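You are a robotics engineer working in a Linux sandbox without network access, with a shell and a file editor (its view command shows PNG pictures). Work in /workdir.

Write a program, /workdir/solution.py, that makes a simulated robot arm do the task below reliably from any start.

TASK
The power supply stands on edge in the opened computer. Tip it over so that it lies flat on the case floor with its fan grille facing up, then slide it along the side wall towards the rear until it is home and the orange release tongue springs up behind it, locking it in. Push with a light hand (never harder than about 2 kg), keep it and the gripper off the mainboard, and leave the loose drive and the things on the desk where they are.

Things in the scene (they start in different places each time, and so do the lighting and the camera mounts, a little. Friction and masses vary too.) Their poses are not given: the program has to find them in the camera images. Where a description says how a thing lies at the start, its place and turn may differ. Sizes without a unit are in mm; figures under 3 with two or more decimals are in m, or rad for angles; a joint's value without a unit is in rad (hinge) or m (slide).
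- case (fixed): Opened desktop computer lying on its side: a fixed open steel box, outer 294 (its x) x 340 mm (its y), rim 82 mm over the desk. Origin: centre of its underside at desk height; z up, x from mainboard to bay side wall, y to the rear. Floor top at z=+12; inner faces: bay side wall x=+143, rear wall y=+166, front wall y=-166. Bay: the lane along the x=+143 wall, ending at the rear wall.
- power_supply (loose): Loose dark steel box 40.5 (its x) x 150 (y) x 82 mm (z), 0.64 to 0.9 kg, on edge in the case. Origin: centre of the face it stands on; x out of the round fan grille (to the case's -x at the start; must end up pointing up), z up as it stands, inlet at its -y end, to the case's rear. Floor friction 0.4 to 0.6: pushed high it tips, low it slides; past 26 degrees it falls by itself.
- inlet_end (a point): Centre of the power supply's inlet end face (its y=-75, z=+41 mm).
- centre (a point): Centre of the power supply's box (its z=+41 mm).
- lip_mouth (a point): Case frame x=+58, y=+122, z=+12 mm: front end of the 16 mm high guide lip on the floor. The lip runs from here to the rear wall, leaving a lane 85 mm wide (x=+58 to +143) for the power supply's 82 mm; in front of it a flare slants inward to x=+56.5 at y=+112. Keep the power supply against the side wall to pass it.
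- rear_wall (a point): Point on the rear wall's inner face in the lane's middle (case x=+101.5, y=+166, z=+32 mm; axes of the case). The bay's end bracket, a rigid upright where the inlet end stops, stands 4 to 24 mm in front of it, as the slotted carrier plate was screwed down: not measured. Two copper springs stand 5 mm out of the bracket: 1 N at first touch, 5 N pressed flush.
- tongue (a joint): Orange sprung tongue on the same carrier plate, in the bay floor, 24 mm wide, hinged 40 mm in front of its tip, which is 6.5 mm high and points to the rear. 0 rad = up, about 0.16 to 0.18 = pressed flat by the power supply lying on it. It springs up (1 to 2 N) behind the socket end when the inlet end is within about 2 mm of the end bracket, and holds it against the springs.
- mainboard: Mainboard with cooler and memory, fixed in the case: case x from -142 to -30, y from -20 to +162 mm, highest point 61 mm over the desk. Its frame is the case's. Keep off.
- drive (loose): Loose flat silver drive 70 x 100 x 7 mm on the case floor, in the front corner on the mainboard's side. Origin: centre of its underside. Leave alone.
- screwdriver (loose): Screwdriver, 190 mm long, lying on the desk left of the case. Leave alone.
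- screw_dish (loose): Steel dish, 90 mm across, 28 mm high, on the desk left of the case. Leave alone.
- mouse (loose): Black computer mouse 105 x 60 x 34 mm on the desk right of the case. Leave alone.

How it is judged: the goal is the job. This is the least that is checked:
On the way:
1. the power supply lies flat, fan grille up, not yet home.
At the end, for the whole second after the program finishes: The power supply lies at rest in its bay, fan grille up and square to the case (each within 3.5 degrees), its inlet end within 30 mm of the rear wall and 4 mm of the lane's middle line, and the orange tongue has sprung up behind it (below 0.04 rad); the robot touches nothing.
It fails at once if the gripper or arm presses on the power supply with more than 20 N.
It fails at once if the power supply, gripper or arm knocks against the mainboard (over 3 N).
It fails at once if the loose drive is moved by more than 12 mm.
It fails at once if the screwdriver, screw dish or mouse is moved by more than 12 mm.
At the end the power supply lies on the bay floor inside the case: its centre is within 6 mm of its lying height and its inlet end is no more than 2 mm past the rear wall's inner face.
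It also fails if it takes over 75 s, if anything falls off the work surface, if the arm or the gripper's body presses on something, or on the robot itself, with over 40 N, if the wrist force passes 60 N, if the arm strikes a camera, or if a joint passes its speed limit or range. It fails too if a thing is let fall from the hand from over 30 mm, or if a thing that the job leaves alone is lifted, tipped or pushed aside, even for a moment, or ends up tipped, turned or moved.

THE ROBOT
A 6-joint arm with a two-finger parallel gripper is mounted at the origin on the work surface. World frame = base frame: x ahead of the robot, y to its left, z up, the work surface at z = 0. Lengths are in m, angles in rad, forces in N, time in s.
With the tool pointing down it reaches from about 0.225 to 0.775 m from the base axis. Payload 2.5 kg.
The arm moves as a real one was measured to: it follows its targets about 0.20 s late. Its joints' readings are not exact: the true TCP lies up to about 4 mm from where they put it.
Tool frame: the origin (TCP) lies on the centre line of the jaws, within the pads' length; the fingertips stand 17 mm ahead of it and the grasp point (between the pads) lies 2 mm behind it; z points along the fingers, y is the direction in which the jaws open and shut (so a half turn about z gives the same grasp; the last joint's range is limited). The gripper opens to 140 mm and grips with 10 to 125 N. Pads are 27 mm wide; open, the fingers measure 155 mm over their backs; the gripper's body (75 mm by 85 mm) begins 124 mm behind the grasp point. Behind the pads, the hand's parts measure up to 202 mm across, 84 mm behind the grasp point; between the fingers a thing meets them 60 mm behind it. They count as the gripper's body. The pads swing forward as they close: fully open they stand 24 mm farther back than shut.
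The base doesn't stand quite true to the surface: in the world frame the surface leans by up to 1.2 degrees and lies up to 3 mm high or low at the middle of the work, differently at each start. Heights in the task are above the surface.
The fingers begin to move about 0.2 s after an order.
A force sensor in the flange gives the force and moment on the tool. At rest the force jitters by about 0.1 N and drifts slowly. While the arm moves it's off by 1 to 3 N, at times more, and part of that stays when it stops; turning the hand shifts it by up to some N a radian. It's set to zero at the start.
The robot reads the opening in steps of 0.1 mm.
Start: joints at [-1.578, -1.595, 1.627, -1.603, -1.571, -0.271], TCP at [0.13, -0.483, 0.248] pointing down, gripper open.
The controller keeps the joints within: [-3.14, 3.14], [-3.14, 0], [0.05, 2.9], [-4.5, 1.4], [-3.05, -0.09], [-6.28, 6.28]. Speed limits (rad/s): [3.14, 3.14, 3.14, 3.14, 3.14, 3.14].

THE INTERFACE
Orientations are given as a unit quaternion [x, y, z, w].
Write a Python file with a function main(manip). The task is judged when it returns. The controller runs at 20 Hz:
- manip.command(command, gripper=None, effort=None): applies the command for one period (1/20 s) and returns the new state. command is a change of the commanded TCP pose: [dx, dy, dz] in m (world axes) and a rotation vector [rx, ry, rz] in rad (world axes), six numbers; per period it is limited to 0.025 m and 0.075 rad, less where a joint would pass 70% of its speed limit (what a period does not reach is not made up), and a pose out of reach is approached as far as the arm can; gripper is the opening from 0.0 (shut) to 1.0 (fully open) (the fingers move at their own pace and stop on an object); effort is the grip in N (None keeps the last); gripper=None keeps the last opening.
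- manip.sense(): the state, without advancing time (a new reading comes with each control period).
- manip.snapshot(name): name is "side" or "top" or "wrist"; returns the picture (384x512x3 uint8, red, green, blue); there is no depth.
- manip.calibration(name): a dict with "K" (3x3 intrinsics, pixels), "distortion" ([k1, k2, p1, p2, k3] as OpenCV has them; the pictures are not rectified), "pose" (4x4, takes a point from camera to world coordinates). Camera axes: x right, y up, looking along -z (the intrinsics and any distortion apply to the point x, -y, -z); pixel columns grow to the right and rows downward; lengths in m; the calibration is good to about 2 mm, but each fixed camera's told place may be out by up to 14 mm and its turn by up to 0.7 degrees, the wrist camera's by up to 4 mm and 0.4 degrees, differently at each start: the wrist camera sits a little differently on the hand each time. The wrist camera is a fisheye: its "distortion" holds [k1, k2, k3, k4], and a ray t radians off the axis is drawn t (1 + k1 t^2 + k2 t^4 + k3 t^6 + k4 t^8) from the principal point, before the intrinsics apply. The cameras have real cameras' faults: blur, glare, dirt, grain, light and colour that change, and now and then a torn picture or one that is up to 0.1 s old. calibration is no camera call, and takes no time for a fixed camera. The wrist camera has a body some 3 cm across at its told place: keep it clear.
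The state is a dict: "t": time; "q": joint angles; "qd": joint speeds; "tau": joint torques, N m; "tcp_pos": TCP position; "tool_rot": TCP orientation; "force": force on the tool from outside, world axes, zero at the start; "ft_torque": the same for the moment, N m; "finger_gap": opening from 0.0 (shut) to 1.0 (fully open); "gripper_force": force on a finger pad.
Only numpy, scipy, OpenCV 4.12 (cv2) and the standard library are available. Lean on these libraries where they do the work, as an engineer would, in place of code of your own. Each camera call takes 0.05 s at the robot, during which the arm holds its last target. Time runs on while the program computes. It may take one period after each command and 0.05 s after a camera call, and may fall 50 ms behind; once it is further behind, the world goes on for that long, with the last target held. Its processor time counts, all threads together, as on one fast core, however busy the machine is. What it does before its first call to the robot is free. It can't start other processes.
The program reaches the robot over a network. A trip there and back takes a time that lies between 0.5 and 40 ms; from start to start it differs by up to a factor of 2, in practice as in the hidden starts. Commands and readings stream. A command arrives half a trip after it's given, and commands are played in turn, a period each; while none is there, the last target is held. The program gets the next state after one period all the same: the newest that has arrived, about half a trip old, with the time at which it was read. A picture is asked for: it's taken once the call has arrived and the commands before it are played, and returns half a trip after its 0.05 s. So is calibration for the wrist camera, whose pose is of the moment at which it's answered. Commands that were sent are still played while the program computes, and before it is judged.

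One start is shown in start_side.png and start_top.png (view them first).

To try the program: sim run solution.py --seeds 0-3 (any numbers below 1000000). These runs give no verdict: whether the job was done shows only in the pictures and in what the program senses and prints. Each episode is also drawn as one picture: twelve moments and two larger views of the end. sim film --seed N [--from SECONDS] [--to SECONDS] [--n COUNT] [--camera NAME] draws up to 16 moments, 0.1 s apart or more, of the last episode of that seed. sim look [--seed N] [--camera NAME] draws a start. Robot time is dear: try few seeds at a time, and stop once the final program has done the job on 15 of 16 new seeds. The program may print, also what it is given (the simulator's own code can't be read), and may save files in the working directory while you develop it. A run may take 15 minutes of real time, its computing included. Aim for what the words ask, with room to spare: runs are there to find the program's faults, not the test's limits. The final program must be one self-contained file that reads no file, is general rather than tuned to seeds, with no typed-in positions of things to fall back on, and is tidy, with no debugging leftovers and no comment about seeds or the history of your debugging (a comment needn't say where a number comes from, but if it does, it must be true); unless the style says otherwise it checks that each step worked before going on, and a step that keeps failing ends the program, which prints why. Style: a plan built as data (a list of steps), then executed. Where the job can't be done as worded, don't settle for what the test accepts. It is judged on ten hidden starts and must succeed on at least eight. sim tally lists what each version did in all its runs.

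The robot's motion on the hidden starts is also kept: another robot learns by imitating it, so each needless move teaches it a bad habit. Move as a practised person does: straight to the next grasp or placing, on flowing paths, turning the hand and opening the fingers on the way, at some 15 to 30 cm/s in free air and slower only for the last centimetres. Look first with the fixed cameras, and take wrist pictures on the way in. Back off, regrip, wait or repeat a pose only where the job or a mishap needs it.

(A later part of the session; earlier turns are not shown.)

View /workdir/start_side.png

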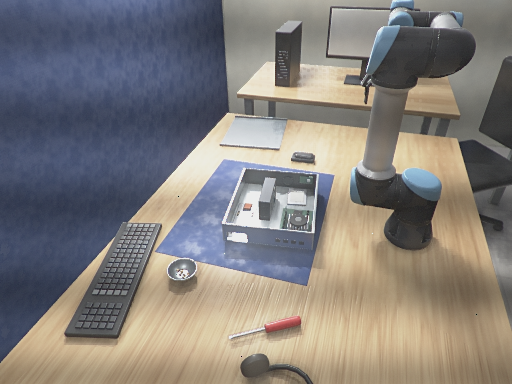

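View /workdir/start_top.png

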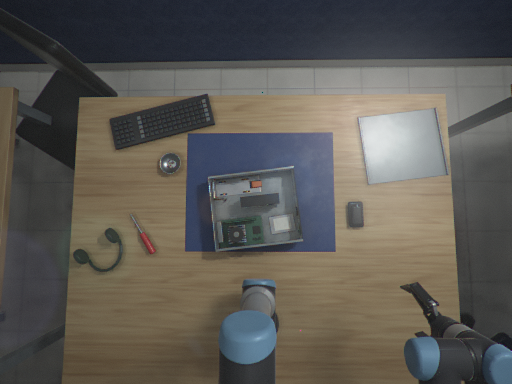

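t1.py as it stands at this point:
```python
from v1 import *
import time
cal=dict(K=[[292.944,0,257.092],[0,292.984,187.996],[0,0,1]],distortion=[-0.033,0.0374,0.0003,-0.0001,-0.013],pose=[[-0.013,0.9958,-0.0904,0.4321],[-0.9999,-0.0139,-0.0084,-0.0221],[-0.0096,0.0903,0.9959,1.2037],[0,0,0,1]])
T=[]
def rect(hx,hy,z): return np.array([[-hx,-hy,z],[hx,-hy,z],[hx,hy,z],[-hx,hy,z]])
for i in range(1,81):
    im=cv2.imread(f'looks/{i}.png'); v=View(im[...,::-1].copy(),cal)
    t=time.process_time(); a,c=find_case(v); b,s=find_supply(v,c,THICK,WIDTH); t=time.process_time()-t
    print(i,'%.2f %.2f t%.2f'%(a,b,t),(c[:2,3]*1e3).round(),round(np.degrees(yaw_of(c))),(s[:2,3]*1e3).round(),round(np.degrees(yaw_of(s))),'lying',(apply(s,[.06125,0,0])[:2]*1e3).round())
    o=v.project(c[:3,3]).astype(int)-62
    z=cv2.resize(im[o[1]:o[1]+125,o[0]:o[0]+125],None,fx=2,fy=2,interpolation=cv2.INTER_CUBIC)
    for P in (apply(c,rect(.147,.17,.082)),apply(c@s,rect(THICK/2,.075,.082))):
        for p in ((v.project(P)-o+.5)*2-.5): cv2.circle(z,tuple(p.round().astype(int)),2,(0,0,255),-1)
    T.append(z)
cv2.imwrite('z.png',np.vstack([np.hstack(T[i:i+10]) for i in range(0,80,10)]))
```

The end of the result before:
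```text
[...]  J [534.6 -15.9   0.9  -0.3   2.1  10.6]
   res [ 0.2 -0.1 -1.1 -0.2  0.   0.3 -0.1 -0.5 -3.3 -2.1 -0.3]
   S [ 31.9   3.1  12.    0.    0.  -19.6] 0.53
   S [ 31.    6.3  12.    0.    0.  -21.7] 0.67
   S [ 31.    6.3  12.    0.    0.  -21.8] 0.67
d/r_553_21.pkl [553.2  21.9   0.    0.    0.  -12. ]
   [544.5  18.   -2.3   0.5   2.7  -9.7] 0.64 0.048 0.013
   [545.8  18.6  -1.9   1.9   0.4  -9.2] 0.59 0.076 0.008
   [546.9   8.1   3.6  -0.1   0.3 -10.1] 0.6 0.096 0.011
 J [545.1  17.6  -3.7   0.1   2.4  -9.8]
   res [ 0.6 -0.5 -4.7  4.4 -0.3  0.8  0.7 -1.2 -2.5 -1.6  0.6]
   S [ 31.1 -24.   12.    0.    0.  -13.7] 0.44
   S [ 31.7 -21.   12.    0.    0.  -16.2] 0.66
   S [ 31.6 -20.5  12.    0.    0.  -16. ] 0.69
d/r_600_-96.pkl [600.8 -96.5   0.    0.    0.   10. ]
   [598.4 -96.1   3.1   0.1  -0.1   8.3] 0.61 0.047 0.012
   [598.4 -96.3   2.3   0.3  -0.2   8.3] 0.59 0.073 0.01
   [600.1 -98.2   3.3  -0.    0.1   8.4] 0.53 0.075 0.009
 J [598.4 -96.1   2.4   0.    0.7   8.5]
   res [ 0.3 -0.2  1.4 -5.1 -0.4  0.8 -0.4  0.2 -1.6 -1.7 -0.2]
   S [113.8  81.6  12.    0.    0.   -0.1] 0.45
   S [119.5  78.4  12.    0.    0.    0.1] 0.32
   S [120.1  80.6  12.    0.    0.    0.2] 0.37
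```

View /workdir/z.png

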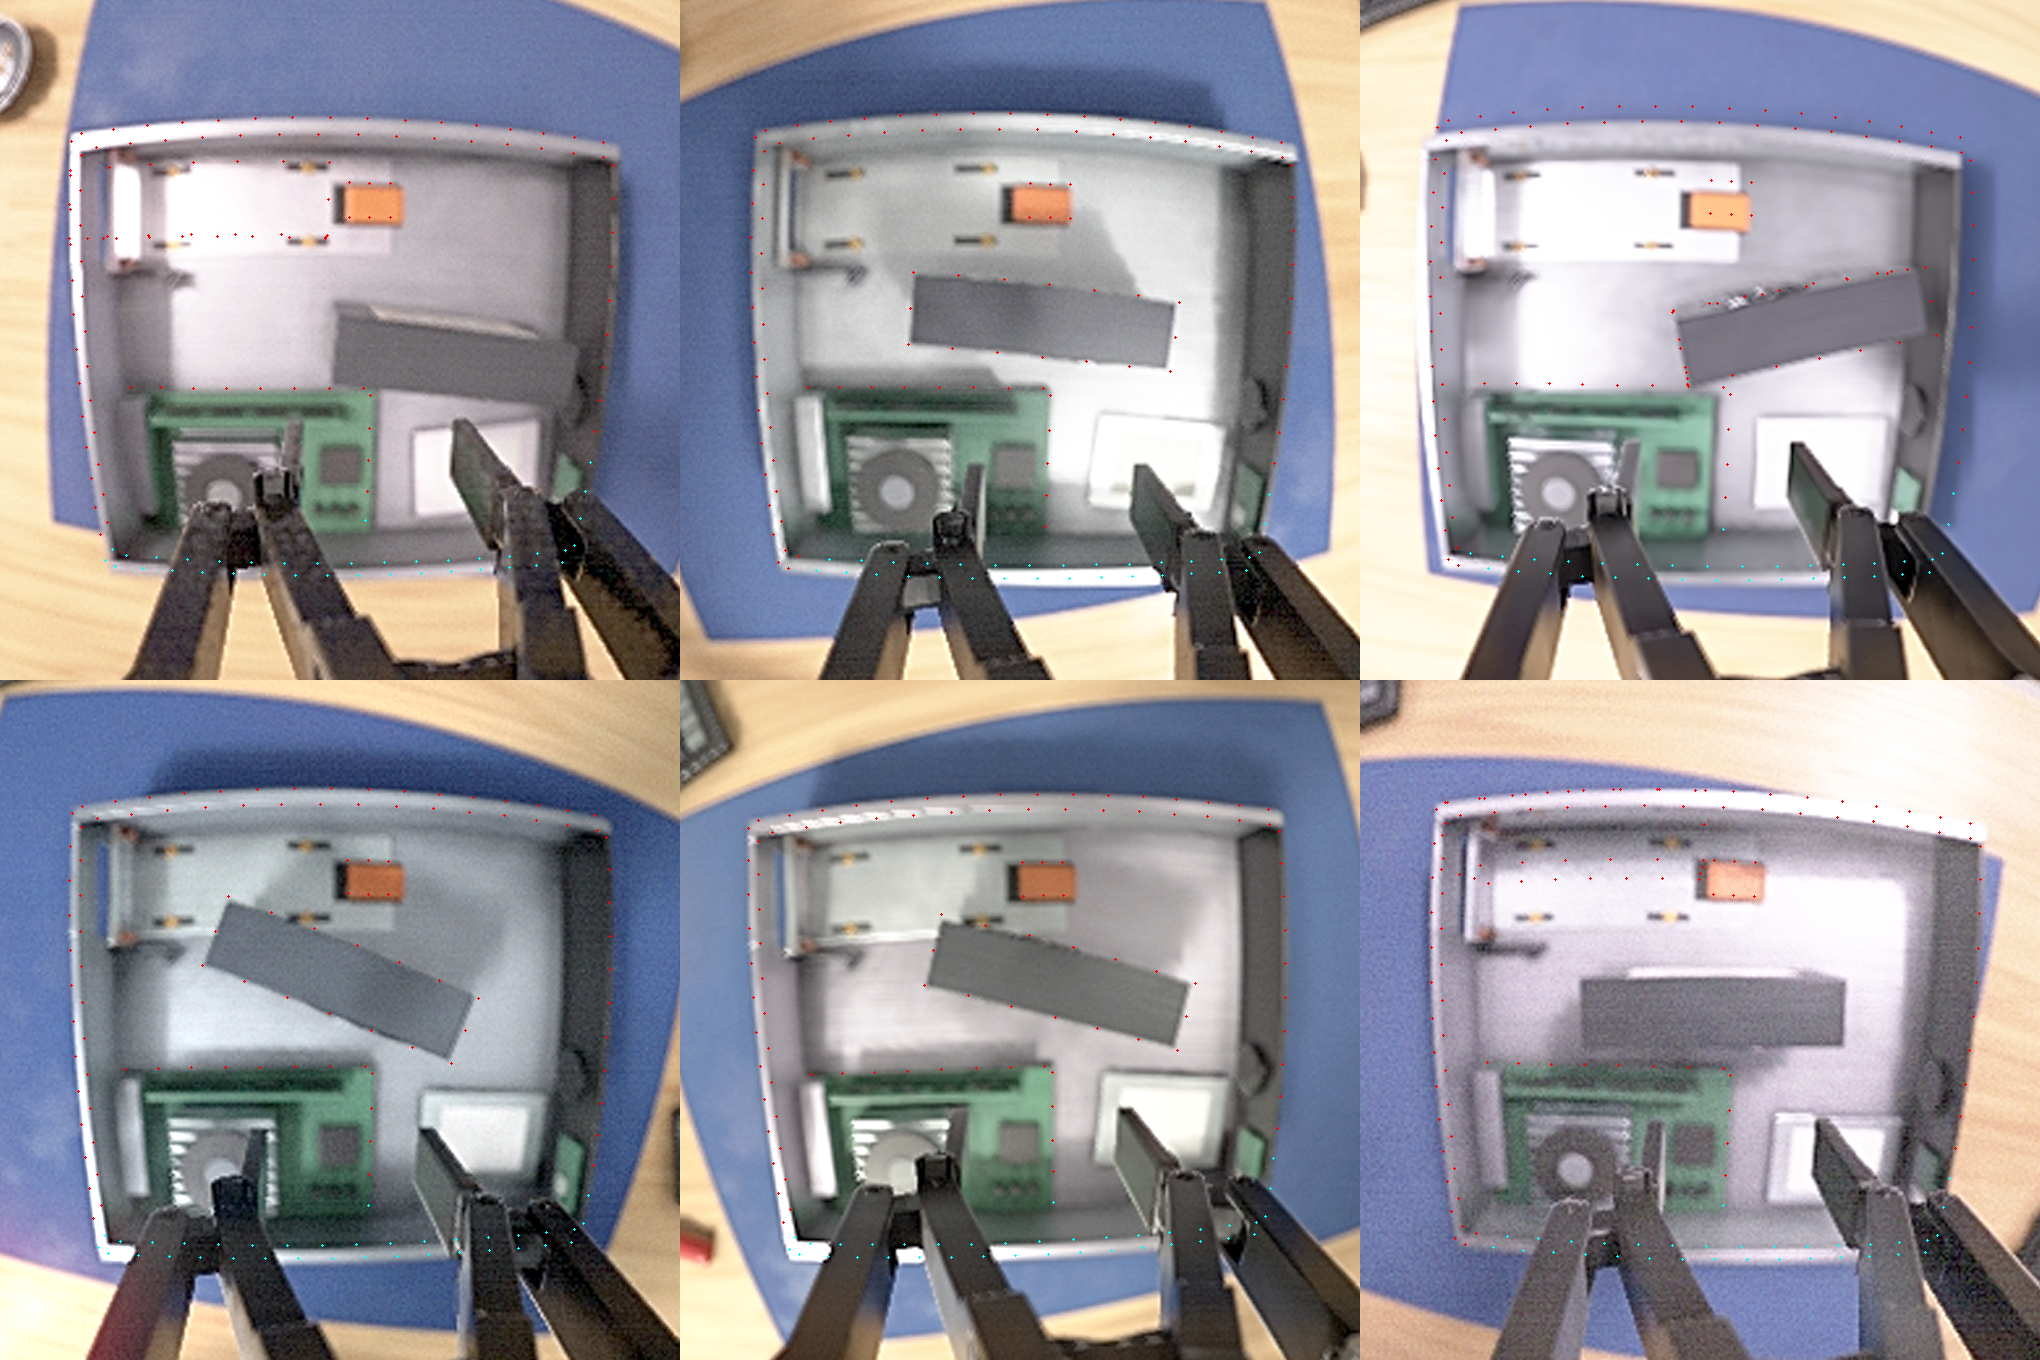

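```bash
cd /workdir; cat > a_vision.py <<'E'
"""Tip the power supply over in the opened computer and slide it home.

Lengths are in m. Hand poses are (x, y, fingertip height, yaw) in the case's frame, with the tool
pointing down; at yaw 0 the jaws open along the case's y and the wrist camera is on the bay's side.
"""
import itertools

import cv2
import numpy as np
from scipy.optimize import least_squares
from scipy.signal import convolve, windows
from scipy.spatial.transform import Rotation

cv2.setNumThreads(1)

# The case and the power supply.
FLOOR_Z, RIM_Z = 0.012, 0.082
SIDE_X, END_Y, BOARD_X, FLARE_Y = 0.143, 0.166, -0.030, 0.112
THICK, LENGTH, WIDTH = 0.0405, 0.150, 0.082
STANDING, LYING = (THICK, LENGTH, WIDTH), (WIDTH, LENGTH, THICK)
LANE_X = SIDE_X - WIDTH / 2
CASE_EDGES = 0.001 * np.array(
    [[(x, -160, 82), (x, 155, 82)] for x in (-144, -134, 134, 144)]              # side rims
    + [[(-130, y, 82), (130, y, 82)] for y in (-167, 160.5, 167)]                # end rims
    + [[(-30.5, -15, 19), (-30.5, 155, 19)], [(-135, -21.5, 19), (-35, -21.5, 19)]]  # mainboard
    + [[(x, -32, 15), (x, -4, 15)] for x in (88, 113)])                          # tongue


class StepFailed(Exception):
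    """A step did not have the effect that it should have."""


# ---------------------------------------------------------------- geometry

def pose(position, yaw=0.0):
    return nudge([position[0], position[1], yaw, position[2]])


def nudge(step):
    """Transform of a step in x, y, yaw and z."""
    x, y, yaw, z = step
    c, s = np.cos(yaw), np.sin(yaw)
    return np.array([[c, -s, 0, x], [s, c, 0, y], [0, 0, 1, z], [0, 0, 0, 1]])


def apply(frame, points):
    return np.asarray(points) @ frame[:3, :3].T + frame[:3, 3]


def yaw_of(frame):
    return np.arctan2(frame[1, 0], frame[0, 0])


def box_edges(size, eye):
    """The edges of a box (origin under its centre) that can be seen from eye."""
    half = np.array(size) / 2
    centre = np.array([0, 0, half[2]])
    edges = []
    for k, s, t in itertools.product(range(3), (-1, 1), (-1, 1)):
        i, j = (k + 1) % 3, (k + 2) % 3
        if s * (eye - centre)[i] > half[i] or t * (eye - centre)[j] > half[j]:
            edges.append([centre + half * np.roll([end, s, t], k) for end in (-1, 1)])
    return np.array(edges)


# ---------------------------------------------------------------- seeing

class View:
    """A picture with its calibration. A wrist picture also has the tool's pose and opening."""

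    def __init__(self, image, calibration, tool=None, gap=0.0):
        self.image = image.astype(np.float32)
        self.K = np.asarray(calibration["K"], float)
        self.distortion = np.asarray(calibration["distortion"], float)
        self.pose = np.asarray(calibration["pose"], float)
        self.lens = cv2 if tool is None else cv2.fisheye
        smooth = cv2.GaussianBlur(self.image, (0, 0), 0.7)
        self.tones = np.log(smooth + 0.25 * smooth.mean() + 1)
        self.hidden = np.zeros(image.shape[:2], np.uint8)
        if tool is not None:
            self.hide_hand(tool, gap / 2)

    def hide_hand(self, tool, jaw):
        pad = [(0.016, y, z) for y in (jaw - 0.003, jaw + 0.011) for z in (0.02, -0.06)]
        links = [(0.022, jaw - 0.003, -0.05), (0.022, jaw + 0.035, -0.055),
                 (0.022, 0.07, -0.14), (0.022, 0.005, -0.14)]
        body = [(0.04, y, z) for y in (0, 0.05) for z in (-0.12, -0.19)]
        for part, side in itertools.product((pad, links, body), (-1, 1)):
            corners = np.vstack([np.multiply(part, [face, side, 1]) for face in (-1, 1)])
            outline = cv2.convexHull(self.project(apply(tool, corners)).astype(np.int32))
            cv2.fillConvexPoly(self.hidden, outline, 1)

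    def eye(self, frame):
        return apply(np.linalg.inv(frame), self.pose[:3, 3])

    def project(self, points):
        rays = apply(np.linalg.inv(self.pose), points) * [1, -1, -1]
        pixels = self.lens.projectPoints(rays.reshape(-1, 1, 3), np.zeros(3), np.zeros(3),
                                         self.K, self.distortion)[0]
        return pixels.reshape(*rays.shape[:-1], 2)

    def plan(self, frame, cells, cell):
        """Log colours on the frame's z=0 plane, about its origin: columns along x, rows along y."""
        nodes = cells // 8
        axis = (np.arange(nodes) - (nodes - 1) / 2) * 8 * cell
        x, y = np.meshgrid(axis, axis)
        pixels = self.project(apply(frame, np.dstack([x, y, 0 * x]))).astype(np.float32)
        return sample(self.tones, cv2.resize(pixels, (cells, cells)))


def sample(image, pixels):
    return cv2.remap(image, np.ascontiguousarray(pixels, np.float32), None, cv2.INTER_LINEAR,
                     borderMode=cv2.BORDER_REPLICATE)


def orange(tones):
    r, g, b = cv2.split(tones)
    return np.minimum(r - g, r - 2 * g + b)


def patch_mean(layer, cell, centre, size):
    """For each cell of a plan, the layer's mean over a rectangle placed relative to that cell."""
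    mean = cv2.blur(layer, tuple(int(s / cell) | 1 for s in size))
    shift = np.float32([[1, 0, -centre[0] / cell], [0, 1, -centre[1] / cell]])
    return cv2.warpAffine(mean, shift, layer.shape[::-1])


def search(layers, cell, score):
    """The place and turn in a plan at which score(layers) is highest."""
    layers = np.dstack(layers).astype(np.float32)
    mid = (len(layers) - 1) / 2
    found = []
    for degrees in np.arange(-40, 41, 2.5):
        turned = cv2.warpAffine(layers, cv2.getRotationMatrix2D((mid, mid), degrees, 1),
                                layers.shape[:2], borderMode=cv2.BORDER_REPLICATE)
        _, value, _, (col, row) = cv2.minMaxLoc(score(*cv2.split(turned)))
        found.append((value, np.radians(degrees), (col - mid) * cell, (row - mid) * cell))
    _, yaw, x, y = max(found)
    return pose([0, 0, 0], yaw) @ pose([x, y, 0])


def spot_case(view):
    """Rough pose of the case within the arm's reach: bright rim, green mainboard, orange tongue."""
    cell, cells, desk = 0.005, 160, pose([0.5, 0, 0])
    rim = view.plan(desk @ pose([0, 0, RIM_Z]), cells, cell)
    floor = view.plan(desk @ pose([0, 0, FLOOR_Z]), cells, cell)

    def score(grey, green, red):
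        sides = cv2.morphologyEx(cv2.blur(grey, (1, 9)), cv2.MORPH_TOPHAT, np.ones((1, 5)))
        ends = cv2.morphologyEx(cv2.blur(grey, (9, 1)), cv2.MORPH_TOPHAT, np.ones((5, 1)))
        rims = [patch_mean(sides, cell, (s * 0.139, 0), (0.012, 2 * END_Y)) for s in (-1, 1)]
        rims += [patch_mean(ends, cell, (0, s * 0.165), (2 * SIDE_X, 0.012)) for s in (-1, 1)]
        board = (patch_mean(green, cell, (-0.086, 0.071), (0.112, 0.182))
                 - patch_mean(green, cell, (0, 0), (0.28, 0.33)))
        tongue = (patch_mean(red, cell, (LANE_X, -0.02), (0.035, 0.06))
                  - patch_mean(red, cell, (LANE_X, -0.02), (0.08, 0.15)))
        return np.sqrt(np.abs(rims)).mean(0) ** 2 * np.sqrt(board.clip(0) * tongue.clip(0))

    return desk @ search([rim.mean(2), floor @ [-0.5, 1, -0.5], orange(floor)], cell, score)


def spot_supply(view, case):
    """Rough pose in the case of the standing supply: a plain dark face with four sharp edges."""
    cell, cells = 0.003, 112
    grey = view.plan(case @ pose([0, 0, FLOOR_Z + WIDTH]), cells, cell).mean(2)
    x, y = np.meshgrid(*[(np.arange(cells) - (cells - 1) / 2) * cell] * 2)
    free_floor = (x > BOARD_X + THICK / 3) & (x < SIDE_X - THICK) & (abs(y) < END_Y - LENGTH / 2)

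    def score(tone, free):
        dx, dy = cv2.Sobel(tone, -1, 1, 0), cv2.Sobel(tone, -1, 0, 1)
        edges = [s * patch_mean(dx, cell, (s * THICK / 2, 0), (0.009, LENGTH)) for s in (-1, 1)]
        edges += [s * patch_mean(dy, cell, (0, s * LENGTH / 2), (THICK, 0.009)) for s in (-1, 1)]
        inside = patch_mean(np.hypot(dx, dy) + 0.5 * tone, cell, (0, 0), (0.6 * THICK, 0.85 * LENGTH))
        return np.sqrt(np.maximum(edges, 0)).mean(0) - inside + 5 * free

    return pose([0, 0, FLOOR_Z]) @ search([grey, free_floor], cell, score)


def edge_profiles(view, frame, edges, span):
    """Edge strength in half pixels across pieces of a model's edges, and how a nudge moves each."""
    pieces, eps = 10, 1e-4
    starts, runs = edges[:, 0], (edges[:, 1] - edges[:, 0]) / pieces
    points = np.vstack([starts + (i + 0.5) * runs for i in range(pieces)])
    at = view.project(apply(frame, points))
    along = view.project(apply(frame, points + np.tile(runs, (pieces, 1)))) - at
    length = np.linalg.norm(along, axis=1, keepdims=True)
    normal = along[:, ::-1] * [1, -1] / length
    moved = view.project(np.array([apply(frame @ nudge(d), points) for d in eps * np.eye(4)]))
    jacobian = ((moved - at) * normal).sum(2).T / eps
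    across = at[:, None] + np.arange(-span, span + 0.1, 0.5)[:, None] * normal[:, None]
    tones = np.mean([sample(view.tones, across + u * along[:, None])
                     for u in np.linspace(-0.4, 0.4, 7)], axis=0)
    slope = np.linalg.norm(np.gradient(tones, axis=1), axis=2)
    strength = slope / (slope + 0.06) * np.minimum(length / 2, 1) * (1 - sample(view.hidden, across))
    return strength.astype(np.float32), jacobian


def fit(view, frame, edges, reach, turn, free=3):
    """Fit a model's edges to a picture near the given frame; free=4 fits its height too.

    Returns the frame and the mean strength (0 to 1) of the edges found there.
    """
    span = 40
    strength, jacobian = edge_profiles(view, frame, edges, span)
    limits = np.array([reach, reach, turn])
    counts = np.ceil(limits * np.abs(jacobian[:, :3]).max(0) / 1.8).astype(int)
    axes = [np.linspace(-limit, limit, 2 * n + 1) for limit, n in zip(limits, counts)]
    steps = np.stack(np.meshgrid(*axes, [0]), -1).reshape(-1, 4)
    index = np.clip(2 * (jacobian @ steps.T + span) + 0.5, 0, 4 * span).astype(int)
    totals = np.take_along_axis(cv2.blur(strength, (3, 1)), index, 1).sum(0)
    frame = frame @ nudge(steps[totals.argmax()])
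    for span in (2.5, 2):
        strength, jacobian = edge_profiles(view, frame, edges, span)
        peak = strength.max(1)
        weights = np.maximum(strength - 0.8 * peak[:, None], 1e-9)
        offset = weights @ np.arange(-span, span + 0.1, 0.5) / weights.sum(1)
        step = least_squares(lambda s: peak * (jacobian[:, :free] @ s - offset), np.zeros(free),
                             loss="soft_l1", f_scale=0.3, x_scale=1e-3, max_nfev=8).x
        frame = frame @ nudge(np.pad(step, (0, 4 - free)))
    return frame, strength[peak > 0, 3:6].max(1).mean()


def fit_supply(view, case, guess, size, reach, turn):
    """Pose in the case of the standing or lying supply, and the strength of the fit."""
    edges = box_edges(size, view.eye(case @ guess))
    frame, strength = fit(view, case @ guess, edges, reach, turn)
    return np.linalg.inv(case) @ frame, strength
E
cat > dbg.py <<'E'
def tcp(s):
    T=np.eye(4);T[:3,:3]=Rotation.from_quat(s['tool_rot']).as_matrix();T[:3,3]=s['tcp_pos'];return T
def D(T): return np.r_[T[:3,3]*1e3,np.degrees(yaw_of(T))].round(1)
def draw(v,items,c,h=140,S=560):
    o=v.project(c).astype(int)-h;k=S/2/h
    z=cv2.warpAffine(v.image[...,::-1].copy(),np.float32([[k,0,-o[0]*k],[0,k,-o[1]*k]]),(S,S),flags=cv2.INTER_CUBIC)
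    z=(np.clip(z/np.percentile(z,98),0,1)**.8*255).astype(np.uint8)
    for T,E in items:
        if isinstance(E,tuple): E=box_edges(E,v.eye(T))
        for a,b in E:
            for p in v.project(apply(T,np.linspace(a,b,max(3,int(np.linalg.norm(a-b)/.025))))):
                cv2.circle(z,tuple(((p-o)*k).round().astype(int)),1,(0,0,255),-1)
    return z
def sheet(T,n,f='z.png'):
    T=T+[0*T[0]]*(-len(T)%n);cv2.imwrite(f,np.vstack([np.hstack(T[i:i+n]) for i in range(0,len(T),n)]))
np.set_printoptions(precision=2,suppress=True,linewidth=200)
E
cat > t4.py <<'E'
exec(open('a_vision.py').read());exec(open('dbg.py').read())
import pickle,glob,time
cal=dict(K=[[292.944,0,257.092],[0,292.984,187.996],[0,0,1]],distortion=[-0.033,0.0374,0.0003,-0.0001,-0.013],pose=[[-0.013,0.9958,-0.0904,0.4321],[-0.9999,-0.0139,-0.0084,-0.0221],[-0.0096,0.0903,0.9959,1.2037],[0,0,0,1]])
T=[];Q=[]
for i in range(1,81):
    v=View(cv2.imread(f'looks/{i}.png')[...,::-1],cal)
    c,q=fit(v,spot_case(v),CASE_EDGES,.025,.06,4);s,q2=fit_supply(v,c,spot_supply(v,c),STANDING,.012,.08);Q.append([q,q2,*D(s)])
    T.append(draw(v,[(c,CASE_EDGES[[0,3,4,6]]),(c@s,STANDING)],c[:3,3],56,200))
sheet(T,10);print(np.percentile(Q,[0,5,25,50,75,95,100],axis=0))
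for f in sorted(glob.glob('d/r_*.pkl')):
    rec,log,_=pickle.load(open(f,'rb'))
    v=View(rec[0][1],rec[0][2]);c0,q=fit(v,spot_case(v),CASE_EDGES,.025,.06);s,q2=fit_supply(v,c0,spot_supply(v,c0),STANDING,.012,.08);print(f,D(c0),q,D(s),q2)
    for i in (5,6):
        r=rec[i];t=time.process_time();v=View(r[1],r[2],tcp(r[5]),r[5]['finger_gap']*.14)
        c,q=fit(v,c0,CASE_EDGES,.035,.05,4);s,q2=fit_supply(v,c,spot_supply(v,c),STANDING,.012,.08);print('    ',D(c),q,D(s),q2,time.process_time()-t)
rec,log,_=pickle.load(open('d/r_600_-96.pkl','rb'))
for i,g,z in ((2,.07,-.007),(7,0,.017)):
    r=rec[i];v=View(r[1],r[2],tcp(r[5]));print((v.project(apply(tcp(r[5]),[[.0135,s*(g+.0075),z] for s in(-1,1)]))-[130,180]+.5)*3)
E
OMP_NUM_THREADS=1 python3 t4.py
```

View /workdir/z.png

```text
[[  0.51   0.3    4.   -66.7   12.   -28.  ]
 [  0.58   0.33   7.64 -52.23  12.   -14.85]
 [  0.61   0.36  14.73 -18.4   12.    -4.9 ]
 [  0.63   0.39  21.05  -6.85  12.    -1.35]
 [  0.65   0.42  23.57   4.33  12.     1.45]
 [  0.67   0.47  31.4   12.66  12.     8.81]
 [  0.69   0.59  34.    26.5   12.    19.9 ]]
d/r_486_81.pkl [484.5  77.5   0.    7.2] 0.5971521 [  7.5 -62.1  12.   -5.4] 0.3935826
     [467.7  73.9   3.2   7.9] 0.6012876 [  5.6 -64.6  12.   -6.2] 0.47111169 0.0767209710000003
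     [468.   75.2   0.6   7.7] 0.6206039 [  5.3 -65.7  12.   -6. ] 0.46539247 0.07483565199999909
d/r_498_-53.pkl [499.6 -50.7   0.  -10.4] 0.5304617 [ 23.3 -11.4  12.   -5.3] 0.33440983
     [508.6 -54.6  -2.1 -10.9] 0.62087333 [ 23.1 -10.6  12.   -4.7] 0.6483138 0.05554923400000078
     [508.1 -52.4  -0.3 -10.7] 0.60132706 [ 24.1 -14.   12.   -4.3] 0.5497144 0.06587502400000034
d/r_512_99.pkl [514.5  96.2   0.    4.7] 0.5670638 [ 32.2 -65.9  12.   16. ] 0.38418606
     [507.8  95.6  -1.7   5. ] 0.57172275 [ 29.2 -65.3  12.   12.9] 0.4492231 0.07237349300000062
     [507.9  95.2  -3.7   5.1] 0.53365695 [ 29.4 -64.6  12.   14.1] 0.47501203 0.07339887600000239
d/r_527_2.pkl [530.   -0.5   0.   10.2] 0.59012485 [ 31.6   8.2  12.  -22. ] 0.36672416
     [534.8 -16.3   2.   10.5] 0.64394933 [ 34.1   6.7  12.  -21.8] 0.64676124 0.05645038699999816
     [534.6 -15.6   0.4  10.4] 0.64620686 [ 34.2   6.1  12.  -21.7] 0.6429082 0.07939733099999913
d/r_553_21.pkl [554.3  23.9   0.  -10.5] 0.5803944 [ 36.6 -21.2  12.  -15.1] 0.4224715
     [545.3  17.5  -1.4 -10. ] 0.6062958 [ 35.3 -21.2  12.  -15.9] 0.621055 0.07729586999999682
     [545.5  18.2  -2.3  -9.7] 0.59951746 [ 35.2 -22.6  12.  -16.4] 0.5611098 0.05394609700000075
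d/r_600_-96.pkl [594.2 -80.4   0.    8.5] 0.60028 [22.6 -3.8 12.   2.4] 0.32256094
     [597.9 -96.4   3.3   8.3] 0.5604331 [15.9 -1.2 12.   3.3] 0.5044475 0.05233023599999953
     [597.9 -96.2   2.3   8.2] 0.5622427 [17.1 -1.8 12.   2.8] 0.5172107 0.07109447300000227
[[211.66  87.77]
 [654.26  85.41]]
[[414.55  67.4 ]
 [454.93  67.28]]
```

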